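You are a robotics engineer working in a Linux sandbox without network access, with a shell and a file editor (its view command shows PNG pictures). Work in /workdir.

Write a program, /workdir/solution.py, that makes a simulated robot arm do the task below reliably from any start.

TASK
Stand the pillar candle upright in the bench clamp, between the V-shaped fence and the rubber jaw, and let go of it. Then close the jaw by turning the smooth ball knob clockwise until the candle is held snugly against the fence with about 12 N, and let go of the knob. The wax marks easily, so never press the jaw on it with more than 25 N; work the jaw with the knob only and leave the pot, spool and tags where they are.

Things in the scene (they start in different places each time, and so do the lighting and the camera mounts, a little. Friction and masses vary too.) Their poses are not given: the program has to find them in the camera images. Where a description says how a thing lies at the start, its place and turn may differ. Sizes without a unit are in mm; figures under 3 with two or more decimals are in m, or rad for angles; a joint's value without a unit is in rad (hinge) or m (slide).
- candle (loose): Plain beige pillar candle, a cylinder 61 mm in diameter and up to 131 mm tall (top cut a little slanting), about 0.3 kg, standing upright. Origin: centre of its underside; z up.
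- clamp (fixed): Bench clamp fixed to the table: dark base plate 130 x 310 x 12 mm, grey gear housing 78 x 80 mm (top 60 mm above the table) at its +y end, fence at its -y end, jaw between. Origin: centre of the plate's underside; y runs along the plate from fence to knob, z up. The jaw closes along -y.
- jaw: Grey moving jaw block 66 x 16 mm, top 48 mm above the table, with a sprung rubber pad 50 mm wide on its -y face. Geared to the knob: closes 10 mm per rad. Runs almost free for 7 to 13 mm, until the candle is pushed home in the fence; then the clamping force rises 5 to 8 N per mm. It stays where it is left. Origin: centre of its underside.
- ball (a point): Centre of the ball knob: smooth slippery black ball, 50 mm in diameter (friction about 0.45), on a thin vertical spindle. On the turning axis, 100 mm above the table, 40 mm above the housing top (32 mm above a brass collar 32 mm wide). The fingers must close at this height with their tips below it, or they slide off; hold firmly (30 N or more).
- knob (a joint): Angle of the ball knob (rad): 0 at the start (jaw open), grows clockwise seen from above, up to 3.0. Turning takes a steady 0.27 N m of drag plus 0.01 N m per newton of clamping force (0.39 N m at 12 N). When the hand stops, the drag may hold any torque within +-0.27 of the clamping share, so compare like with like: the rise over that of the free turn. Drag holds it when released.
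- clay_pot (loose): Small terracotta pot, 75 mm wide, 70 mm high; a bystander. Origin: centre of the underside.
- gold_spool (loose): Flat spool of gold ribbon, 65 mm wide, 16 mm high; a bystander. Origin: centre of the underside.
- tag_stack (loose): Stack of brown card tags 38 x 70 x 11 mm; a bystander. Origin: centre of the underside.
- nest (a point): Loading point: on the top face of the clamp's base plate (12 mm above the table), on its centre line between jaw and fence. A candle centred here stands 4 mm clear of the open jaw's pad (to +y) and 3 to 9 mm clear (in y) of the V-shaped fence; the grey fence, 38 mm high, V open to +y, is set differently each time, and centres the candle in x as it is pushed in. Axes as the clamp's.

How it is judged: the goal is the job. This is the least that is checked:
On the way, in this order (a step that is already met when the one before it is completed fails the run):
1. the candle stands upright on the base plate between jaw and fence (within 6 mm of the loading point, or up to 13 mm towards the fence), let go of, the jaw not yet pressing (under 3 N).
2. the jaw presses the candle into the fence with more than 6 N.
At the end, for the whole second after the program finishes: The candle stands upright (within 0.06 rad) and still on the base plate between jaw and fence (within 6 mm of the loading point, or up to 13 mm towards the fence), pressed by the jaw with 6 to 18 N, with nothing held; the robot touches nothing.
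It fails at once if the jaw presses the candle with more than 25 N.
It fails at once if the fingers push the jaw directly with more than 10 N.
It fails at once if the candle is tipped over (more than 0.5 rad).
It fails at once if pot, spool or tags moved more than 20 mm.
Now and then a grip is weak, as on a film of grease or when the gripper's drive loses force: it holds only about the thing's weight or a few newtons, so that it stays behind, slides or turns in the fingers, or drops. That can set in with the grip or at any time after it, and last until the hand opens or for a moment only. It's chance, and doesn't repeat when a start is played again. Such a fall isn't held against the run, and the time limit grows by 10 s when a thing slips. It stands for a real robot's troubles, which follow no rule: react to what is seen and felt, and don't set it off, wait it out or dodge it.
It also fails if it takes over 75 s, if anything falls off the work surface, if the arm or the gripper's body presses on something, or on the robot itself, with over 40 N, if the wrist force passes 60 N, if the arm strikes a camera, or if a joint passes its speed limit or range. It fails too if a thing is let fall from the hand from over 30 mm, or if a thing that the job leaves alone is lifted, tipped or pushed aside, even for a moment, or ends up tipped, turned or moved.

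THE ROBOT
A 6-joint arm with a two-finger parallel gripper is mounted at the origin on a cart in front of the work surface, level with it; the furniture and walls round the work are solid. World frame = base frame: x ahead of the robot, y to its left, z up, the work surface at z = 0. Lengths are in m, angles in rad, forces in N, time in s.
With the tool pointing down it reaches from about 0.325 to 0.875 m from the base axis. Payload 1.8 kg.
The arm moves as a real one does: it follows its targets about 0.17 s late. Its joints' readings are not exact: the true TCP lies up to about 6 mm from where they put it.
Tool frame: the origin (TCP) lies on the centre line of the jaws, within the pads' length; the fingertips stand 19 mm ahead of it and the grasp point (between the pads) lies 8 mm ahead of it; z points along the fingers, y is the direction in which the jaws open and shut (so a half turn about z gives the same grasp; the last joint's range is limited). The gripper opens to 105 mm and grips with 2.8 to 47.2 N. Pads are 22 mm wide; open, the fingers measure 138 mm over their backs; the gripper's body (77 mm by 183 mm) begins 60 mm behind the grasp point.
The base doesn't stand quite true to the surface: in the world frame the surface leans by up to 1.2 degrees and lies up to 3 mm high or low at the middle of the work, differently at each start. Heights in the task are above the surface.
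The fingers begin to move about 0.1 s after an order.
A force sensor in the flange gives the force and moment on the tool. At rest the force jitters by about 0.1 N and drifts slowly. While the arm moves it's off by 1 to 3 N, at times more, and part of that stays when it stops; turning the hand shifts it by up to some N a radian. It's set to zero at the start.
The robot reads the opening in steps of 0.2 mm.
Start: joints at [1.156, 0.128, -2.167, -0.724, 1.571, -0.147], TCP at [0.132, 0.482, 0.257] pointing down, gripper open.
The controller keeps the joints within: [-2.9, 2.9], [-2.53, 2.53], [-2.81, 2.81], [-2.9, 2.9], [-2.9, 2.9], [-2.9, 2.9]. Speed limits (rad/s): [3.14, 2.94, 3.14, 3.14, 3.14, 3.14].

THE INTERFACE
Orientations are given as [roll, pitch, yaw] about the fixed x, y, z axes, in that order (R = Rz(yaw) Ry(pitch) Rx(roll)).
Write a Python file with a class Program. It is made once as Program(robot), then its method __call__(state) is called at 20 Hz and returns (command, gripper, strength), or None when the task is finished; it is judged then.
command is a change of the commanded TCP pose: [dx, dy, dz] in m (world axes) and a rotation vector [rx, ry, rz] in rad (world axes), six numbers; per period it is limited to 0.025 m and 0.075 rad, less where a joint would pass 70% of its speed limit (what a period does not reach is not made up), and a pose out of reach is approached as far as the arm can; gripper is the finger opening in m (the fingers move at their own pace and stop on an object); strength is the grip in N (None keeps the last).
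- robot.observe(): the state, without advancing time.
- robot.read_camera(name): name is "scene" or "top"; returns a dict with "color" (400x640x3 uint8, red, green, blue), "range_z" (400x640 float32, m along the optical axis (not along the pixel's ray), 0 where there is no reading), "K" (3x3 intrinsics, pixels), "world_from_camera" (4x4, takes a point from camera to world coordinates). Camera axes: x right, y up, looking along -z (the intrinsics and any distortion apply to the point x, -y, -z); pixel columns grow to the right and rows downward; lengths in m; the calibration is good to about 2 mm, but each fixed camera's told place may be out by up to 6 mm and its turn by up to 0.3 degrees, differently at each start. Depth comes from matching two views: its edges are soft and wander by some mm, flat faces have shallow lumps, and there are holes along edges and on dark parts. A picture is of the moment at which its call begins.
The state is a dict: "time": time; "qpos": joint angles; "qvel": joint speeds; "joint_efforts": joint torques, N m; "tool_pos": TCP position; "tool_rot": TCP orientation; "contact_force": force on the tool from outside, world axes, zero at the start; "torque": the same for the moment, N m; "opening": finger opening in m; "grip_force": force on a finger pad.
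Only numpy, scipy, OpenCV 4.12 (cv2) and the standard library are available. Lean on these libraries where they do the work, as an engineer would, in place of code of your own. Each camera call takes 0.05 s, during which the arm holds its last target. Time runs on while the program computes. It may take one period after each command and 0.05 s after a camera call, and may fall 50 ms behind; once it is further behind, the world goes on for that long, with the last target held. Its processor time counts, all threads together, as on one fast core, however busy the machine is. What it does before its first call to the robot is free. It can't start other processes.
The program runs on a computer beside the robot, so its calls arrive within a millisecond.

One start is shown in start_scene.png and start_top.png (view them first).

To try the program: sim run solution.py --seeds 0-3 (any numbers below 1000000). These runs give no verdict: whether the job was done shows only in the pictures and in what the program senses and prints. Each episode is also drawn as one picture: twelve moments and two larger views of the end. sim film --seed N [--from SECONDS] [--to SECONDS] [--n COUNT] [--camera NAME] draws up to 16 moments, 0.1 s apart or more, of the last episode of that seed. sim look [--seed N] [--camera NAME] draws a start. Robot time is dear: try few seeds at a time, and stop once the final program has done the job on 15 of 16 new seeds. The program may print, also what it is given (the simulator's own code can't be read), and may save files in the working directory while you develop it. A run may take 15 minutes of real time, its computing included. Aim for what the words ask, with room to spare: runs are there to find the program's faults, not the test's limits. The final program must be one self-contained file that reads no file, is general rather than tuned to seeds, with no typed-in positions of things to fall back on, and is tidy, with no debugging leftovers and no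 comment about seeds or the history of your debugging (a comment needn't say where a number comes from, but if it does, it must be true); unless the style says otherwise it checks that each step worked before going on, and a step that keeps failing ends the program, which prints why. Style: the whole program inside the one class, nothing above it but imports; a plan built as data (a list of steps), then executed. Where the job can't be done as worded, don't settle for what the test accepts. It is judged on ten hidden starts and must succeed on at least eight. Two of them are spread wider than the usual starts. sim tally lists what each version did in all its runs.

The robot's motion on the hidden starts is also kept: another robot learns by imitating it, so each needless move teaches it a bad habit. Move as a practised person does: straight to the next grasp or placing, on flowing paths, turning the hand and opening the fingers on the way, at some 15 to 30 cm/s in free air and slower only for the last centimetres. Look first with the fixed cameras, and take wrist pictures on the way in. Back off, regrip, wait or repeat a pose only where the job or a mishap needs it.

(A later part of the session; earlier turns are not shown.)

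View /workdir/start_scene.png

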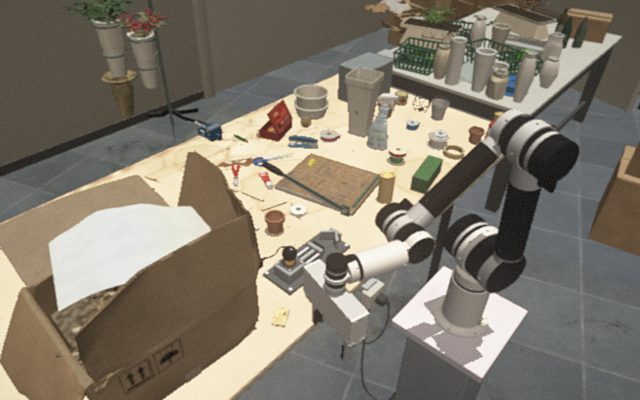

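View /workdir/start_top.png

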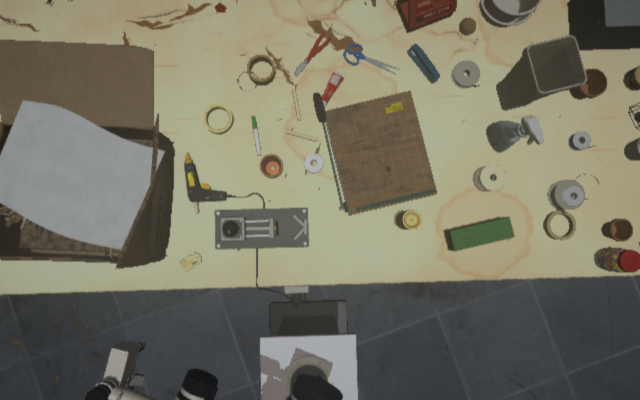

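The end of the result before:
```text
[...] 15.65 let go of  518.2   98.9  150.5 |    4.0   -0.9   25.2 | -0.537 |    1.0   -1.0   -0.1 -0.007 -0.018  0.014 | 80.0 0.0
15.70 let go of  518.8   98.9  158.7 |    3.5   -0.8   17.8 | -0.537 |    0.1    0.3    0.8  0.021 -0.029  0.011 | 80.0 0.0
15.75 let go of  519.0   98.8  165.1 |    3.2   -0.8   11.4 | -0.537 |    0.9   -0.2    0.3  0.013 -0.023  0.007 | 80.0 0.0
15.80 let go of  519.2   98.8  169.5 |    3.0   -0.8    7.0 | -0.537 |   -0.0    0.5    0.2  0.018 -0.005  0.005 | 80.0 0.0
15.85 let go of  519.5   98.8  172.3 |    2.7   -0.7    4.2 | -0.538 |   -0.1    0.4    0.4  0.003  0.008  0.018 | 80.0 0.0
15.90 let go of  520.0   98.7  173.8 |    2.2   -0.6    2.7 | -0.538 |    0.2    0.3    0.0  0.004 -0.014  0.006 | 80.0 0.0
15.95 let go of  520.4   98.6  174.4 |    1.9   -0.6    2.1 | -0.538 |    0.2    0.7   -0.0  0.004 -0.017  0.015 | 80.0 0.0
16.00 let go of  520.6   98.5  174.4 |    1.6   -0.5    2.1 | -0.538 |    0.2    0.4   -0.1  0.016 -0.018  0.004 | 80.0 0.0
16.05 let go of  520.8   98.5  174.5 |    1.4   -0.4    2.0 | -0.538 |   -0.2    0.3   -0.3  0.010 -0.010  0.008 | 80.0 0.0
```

```bash
cd /workdir; grep picture out.txt; sed -i 's/np.set_printoptions.*/np.set_printoptions(suppress=True,linewidth=200)/' show.py; python3 - <<'E'
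import pickle,numpy as np
np.set_printoptions(suppress=True,linewidth=200)
d=pickle.load(open('data/run0.pkl','rb'))
L=[l for l in d['log'] if 10.9<l['time']<16.1];q0=L[15]['qpos']
for l in L[::2]: print('%.2f'%l['time'],((l['qpos']-q0)*1e3).round(1),l['joint_efforts'].round(1),(l['tool_rot'][:2]).round(4),l['w'][:3].round(1),((l['goal']-l['pos'])*1e3).round(1))
E
cp $(ls -t pics/film*|head -1) pics/a.png
```

View /workdir/pics/a.png

```text
seed 0 drawn, picture: /workdir/pics/film_12_0.png
10.95 [ -2.5 -69.9   1.8  75.6   0.    3.6] [  9.5 -12.9   6.5  -6.4   0.3  -0.7] [-3.1309 -0.0065] [ 0.8 -0.4 -0.2] [  2.5   0.9 -22.2]
11.05 [ -0.6 -32.5   1.8  38.6   0.1   2.4] [ 10.8 -24.6   2.2  -6.5   0.3  -0.8] [-3.1307 -0.0062] [ 0.7  0.  -0.3] [  1.2  -0.2 -10.8]
11.15 [ -0.2 -12.8   1.8  16.6   0.    1.4] [ 11.1 -21.3   0.5  -6.1   0.3  -0.7] [-3.1317 -0.0083] [-0.4 -0.1 -0.6] [ 0.1 -0.4 -5. ]
11.25 [-0.2 -6.2  1.8  6.8 -0.   0.9] [ 11.3 -12.5  -0.7  -6.1   0.2  -0.7] [-3.1331 -0.0112] [-0.2 -0.3 -0.1] [-0.8 -0.5 -3.6]
11.35 [-0.1 -4.5  1.9  2.8  0.   0.5] [11.2 -7.6 -1.8 -6.   0.1 -0.6] [-3.1341 -0.0133] [-0.4 -0.2  0. ] [-1.3 -0.5 -3.5]
11.45 [-0.1 -3.1  1.8  1.2  0.   0.3] [11.2 -7.2 -1.7 -6.1  0.1 -0.7] [-3.1342 -0.0135] [-0.  -0.1  0.2] [-1.3 -0.5 -3.1]
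11.55 [-0.  -1.5  0.2  0.6  0.   0.1] [11.1 -8.1 -0.1 -6.2 -0.  -0.7] [-3.133 -0.011] [0.1 0.2 0.2] [-0.3 -0.5 -1.9]
11.65 [ 0.  -0.4  0.   0.1  0.   0. ] [11.1 -8.4 -0.4 -6.1 -0.1 -0.7] [-3.1327 -0.0103] [-0.   0.2  0.5] [-0.2 -0.5 -1.3]
11.75 [ 0.   0.3  0.  -0.1  0.  -0. ] [11.1 -8.2 -0.3 -6.1 -0.2 -0.7] [-3.1325 -0.01  ] [ 0.2 -0.4  0.3] [-0.1 -0.5 -1. ]
11.85 [ 0.   0.5  0.  -0.3 -0.  -0. ] [11.1 -7.9 -0.2 -6.1 -0.2 -0.8] [-3.1325 -0.0099] [-0.1 -0.1  0.3] [-0.1 -0.5 -0.9]
11.95 [-0.   0.6  0.  -0.5 -0.2 -0.1] [11.1 -7.9 -0.1 -5.9 -0.2 -0.7] [-3.1328 -0.0099] [ 0.5 -2.4  0.2] [-0.2 -0.5 -0.9]
12.05 [ 0.   0.6 -0.  -0.6 -0.3  1.8] [11.  -7.5  0.1 -6.1 -0.3  1.1] [-3.1328 -0.0099] [ 0.1 -2.4  0.4] [-0.1 -0.6 -0.9]
12.15 [-0.1  0.7  0.1 -0.7 -0.4 27.2] [11.  -7.6  0.  -5.9 -0.3  1.1] [-3.1327 -0.0097] [ 1.  -3.4  0.6] [-0.2 -0.6 -0.9]
12.25 [-0.   0.7  0.  -0.8 -0.6 64.1] [10.7 -7.6  0.1 -5.9 -0.2  1.1] [-3.1326 -0.0093] [ 0.8 -2.9  0.5] [-0.2 -0.7 -0.9]
12.35 [ -0.1   0.7   0.   -0.9  -0.8 106.2] [10.5 -7.8 -0.1 -5.9 -0.2  1.2] [-3.1324 -0.0089] [ 1.5 -4.1 -0.1] [-0.2 -0.7 -0.9]
12.45 [ -0.    0.8   0.1  -0.9  -1.1 150.2] [10.1 -7.8 -0.2 -5.9 -0.2  1.1] [-3.1323 -0.0085] [ 1.1 -4.6 -0.1] [-0.2 -0.8 -0.9]
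12.55 [ -0.    0.8   0.   -1.   -1.5 194.8] [ 9.6 -8.  -0.3 -5.8 -0.1  1.1] [-3.1323 -0.008 ] [ 2.  -4.5 -0.2] [-0.2 -0.9 -1. ]
12.65 [ -0.1   0.8   0.   -1.1  -1.8 239.5] [ 9.3 -8.  -0.3 -5.9  0.   1.1] [-3.1323 -0.0076] [ 2.4 -4.9 -0.6] [-0.1 -0.9 -1. ]
12.75 [ -0.1   0.8   0.1  -1.1  -2.2 284.3] [ 8.9 -7.9 -0.  -5.8  0.1  1. ] [-3.1323 -0.0072] [ 1.9 -5.4 -0.3] [-0.1 -1.  -0.9]
12.85 [ -0.1   0.9   0.   -1.2  -2.5 329. ] [ 8.3 -7.9  0.1 -5.7  0.2  1.1] [-3.1323 -0.0067] [ 2.2 -5.6 -0.6] [-0.  -1.1 -0.9]
12.95 [ -0.1   0.8   0.1  -1.1  -2.8 373.8] [ 7.7 -7.9  0.2 -5.7  0.2  1.1] [-3.1324 -0.0063] [ 2.5 -6.2 -0.6] [-0.  -1.2 -1. ]
13.05 [ -0.1   0.9   0.1  -1.1  -3.2 418.5] [ 7.  -7.8  0.3 -5.8  0.3  1. ] [-3.1325 -0.0058] [ 2.8 -6.3 -0.5] [ 0.1 -1.4 -0.9]
13.15 [ -0.1   0.9   0.1  -1.1  -3.5 463.1] [ 6.3 -7.8  0.5 -5.6  0.4  1.1] [-3.1325 -0.0054] [ 3.1 -6.5 -0.6] [ 0.2 -1.5 -0.9]
13.25 [ -0.1   0.9   0.1  -1.1  -3.9 507.8] [ 5.7 -7.7  0.7 -5.5  0.5  1.1] [-3.1327 -0.005 ] [ 2.3 -6.6 -0.2] [ 0.2 -1.6 -0.9]
13.35 [ -0.1   0.9   0.1  -1.1  -4.2 552.4] [ 4.8 -7.7  0.9 -5.6  0.6  1.1] [-3.1328 -0.0047] [ 2.2 -6.9  0.4] [ 0.2 -1.8 -0.9]
13.45 [ -0.1   0.9   0.1  -1.1  -4.6 597. ] [ 4.  -7.7  1.  -5.5  0.7  1.2] [-3.133  -0.0043] [ 1.2 -6.5  1. ] [ 0.3 -2.  -0.9]
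13.55 [ -0.1   0.8   0.   -1.1  -4.9 641.6] [ 3.1 -7.8  0.9 -5.4  0.8  1.2] [-3.1331 -0.0039] [ 1.  -7.1  0.8] [ 0.3 -2.2 -0.9]
13.65 [ -0.1   0.8   0.   -1.1  -5.2 686.1] [ 2.2 -8.   0.7 -5.4  0.9  1.1] [-3.1332 -0.0037] [ 0.2 -7.7  1. ] [ 0.3 -2.4 -0.9]
13.75 [ -0.1   0.8   0.   -1.1  -5.6 730.6] [ 1.3 -8.1  0.6 -5.4  1.   1.1] [-3.1334 -0.0033] [-0.4 -7.8  2. ] [ 0.3 -2.6 -0.9]
13.85 [ -0.1   0.8  -0.   -1.1  -5.9 775.1] [ 0.2 -8.3  0.5 -5.4  1.1  1. ] [-3.1336 -0.0031] [-1.4 -8.1  2.8] [ 0.3 -2.8 -0.9]
13.95 [ -0.1   0.9  -0.1  -1.1  -6.3 819.6] [-0.9 -8.7  0.2 -5.4  1.1  1.1] [-3.1338 -0.0028] [-3.1 -8.4  3.5] [ 0.3 -3.1 -0.9]
14.05 [ -0.1   0.8  -0.1  -1.1  -6.5 864. ] [-2.  -9.2 -0.2 -5.4  1.2  1.2] [-3.134  -0.0025] [-3.6 -8.6  4.1] [ 0.2 -3.3 -0.9]
14.15 [ -0.1   0.8  -0.1  -1.   -6.8 908.2] [-3.2 -9.7 -0.8 -5.4  1.3  1.2] [-3.1341 -0.0023] [-4.6 -9.3  5.1] [ 0.  -3.6 -0.9]
14.25 [ -0.1   0.8  -0.3  -1.1  -7.  942.9] [ -4.3 -10.3  -0.2  -5.6   1.3   1.1] [-3.1343 -0.0021] [-2.9 -9.9  6.4] [-0.  -3.9 -0.9]
14.35 [ -0.1   0.8  -0.4  -1.2  -7.2 965.6] [ -5.7 -10.9  -1.6  -5.8   1.5   1.2] [-3.1344 -0.002 ] [-1.4 -9.8  7. ] [ 0.  -4.2 -0.9]
14.45 [ -0.1   0.7  -0.4  -1.2  -7.3 982.8] [ -7.  -11.2  -2.2  -5.9   1.3   1.1] [-3.1345 -0.0019] [ -2.2 -10.1   7.3] [-0.  -4.5 -0.9]
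14.55 [ -0.2   0.7  -0.4  -1.2  -7.4 998. ] [ -8.4 -11.7  -2.7  -6.    1.3   1.1] [-3.1345 -0.0018] [ -2.7 -10.4   7.8] [-0.  -4.7 -0.9]
14.65 [  -0.1    0.7   -0.7   -1.7   -7.5 1011.2] [ -9.2 -11.9  -1.5  -5.4   1.4   1.1] [-3.1345 -0.002 ] [-0.7 -9.8  6.3] [ 0.  -4.7 -0.9]
14.75 [  -0.2    0.8   -1.2   -2.7   -7.6 1017.6] [ -9.3 -12.   -1.8  -5.3   1.4   1.2] [-3.1342 -0.0024] [ 2.  -9.6  3.4] [ 0.1 -4.7 -0.9]
14.85 [  -0.1    0.8   -1.2   -2.7   -7.6 1020. ] [ -9.4 -12.   -1.9  -5.4   1.4   1.2] [-3.1342 -0.0024] [ 2.1 -9.8  3.6] [ 0.1 -4.7 -0.9]
14.95 [  -0.2    0.8   -1.2   -2.7   -7.6 1020.8] [ -9.3 -12.   -2.   -5.3   1.5   1.1] [-3.1342 -0.0024] [ 2.  -9.6  3.3] [ 0.  -4.7 -0.9]
15.05 [   0.     0.9   -2.    -2.6   -4.6 1023.1] [-13.8 -13.   -0.4  -5.3   0.9   0.6] [-3.1323  0.0002] [ 0.2 -0.5  0.2] [ 0.6 -5.3 -0.6]
15.15 [  -2.     0.9   -2.5   -2.6   -3.7 1023.7] [-12.5 -15.7  -0.4  -4.9   0.9   0.7] [-3.1318  0.0011] [-0.7  0.4 -0. ] [ 0.6 -4.5  3.1]
15.25 [  -5.2    0.9   -2.5   -2.6   -3.3 1024. ] [-11.5 -43.2   0.4  -1.7   0.9   0.7] [-3.1314  0.0013] [0.2 0.4 0.4] [ 0.2 -3.  13.6]
15.35 [  -7.8   -6.    -2.6   10.1   -3.  1024.2] [-11.2 -71.8   4.6  -0.2   0.9   0.6] [-3.1345  0.0064] [ 0.4 -0.2 -1. ] [ 1.3 -1.8 30.1]
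15.45 [  -9.4  -36.    -2.6   47.2   -2.9 1024.1] [-11.  -67.9  14.1   0.    1.    0.7] [-3.1383  0.0125] [ 0.8  0.8 -0.3] [ 3.5 -1.2 41.6]
15.55 [ -10.   -84.6    0.6  101.9   -2.9 1024.1] [-11.5 -51.5  19.1  -0.2   0.9   0.6] [-3.1399  0.0149] [-0.3 -0.8 -1.4] [ 5.3 -0.9 39.1]
15.65 [ -10.4 -136.4   11.6  158.1   -2.8 1024.1] [-11.8 -28.4  17.4  -0.2   0.9   0.5] [-3.1363  0.0094] [ 1.  -1.  -0.1] [ 4.  -0.9 25.2]
15.75 [ -10.5 -174.5   21.1  200.2   -2.9 1024.2] [-11.8 -17.9  17.1  -0.5   0.9   0.3] [-3.1332  0.0047] [ 0.9 -0.2  0.3] [ 3.2 -0.8 11.4]
15.85 [ -10.8 -192.9   27.8  224.1   -2.9 1024.1] [-12.  -21.8  18.1  -0.6   1.    0.2] [-3.1326  0.0037] [-0.1  0.4  0.4] [ 2.7 -0.7  4.2]
15.95 [ -11.1 -197.3   32.9  234.4   -2.9 1024.2] [-11.7 -32.6  18.2  -0.6   1.1   0.1] [-3.133   0.0044] [ 0.2  0.7 -0. ] [ 1.9 -0.6  2.1]
16.05 [ -11.4 -197.3   35.4  238.3   -2.8 1024.2] [-11.5 -37.7  18.5  -0.7   1.2  -0.1] [-3.1337  0.0055] [-0.2  0.3 -0.3] [ 1.4 -0.4  2. ]
```

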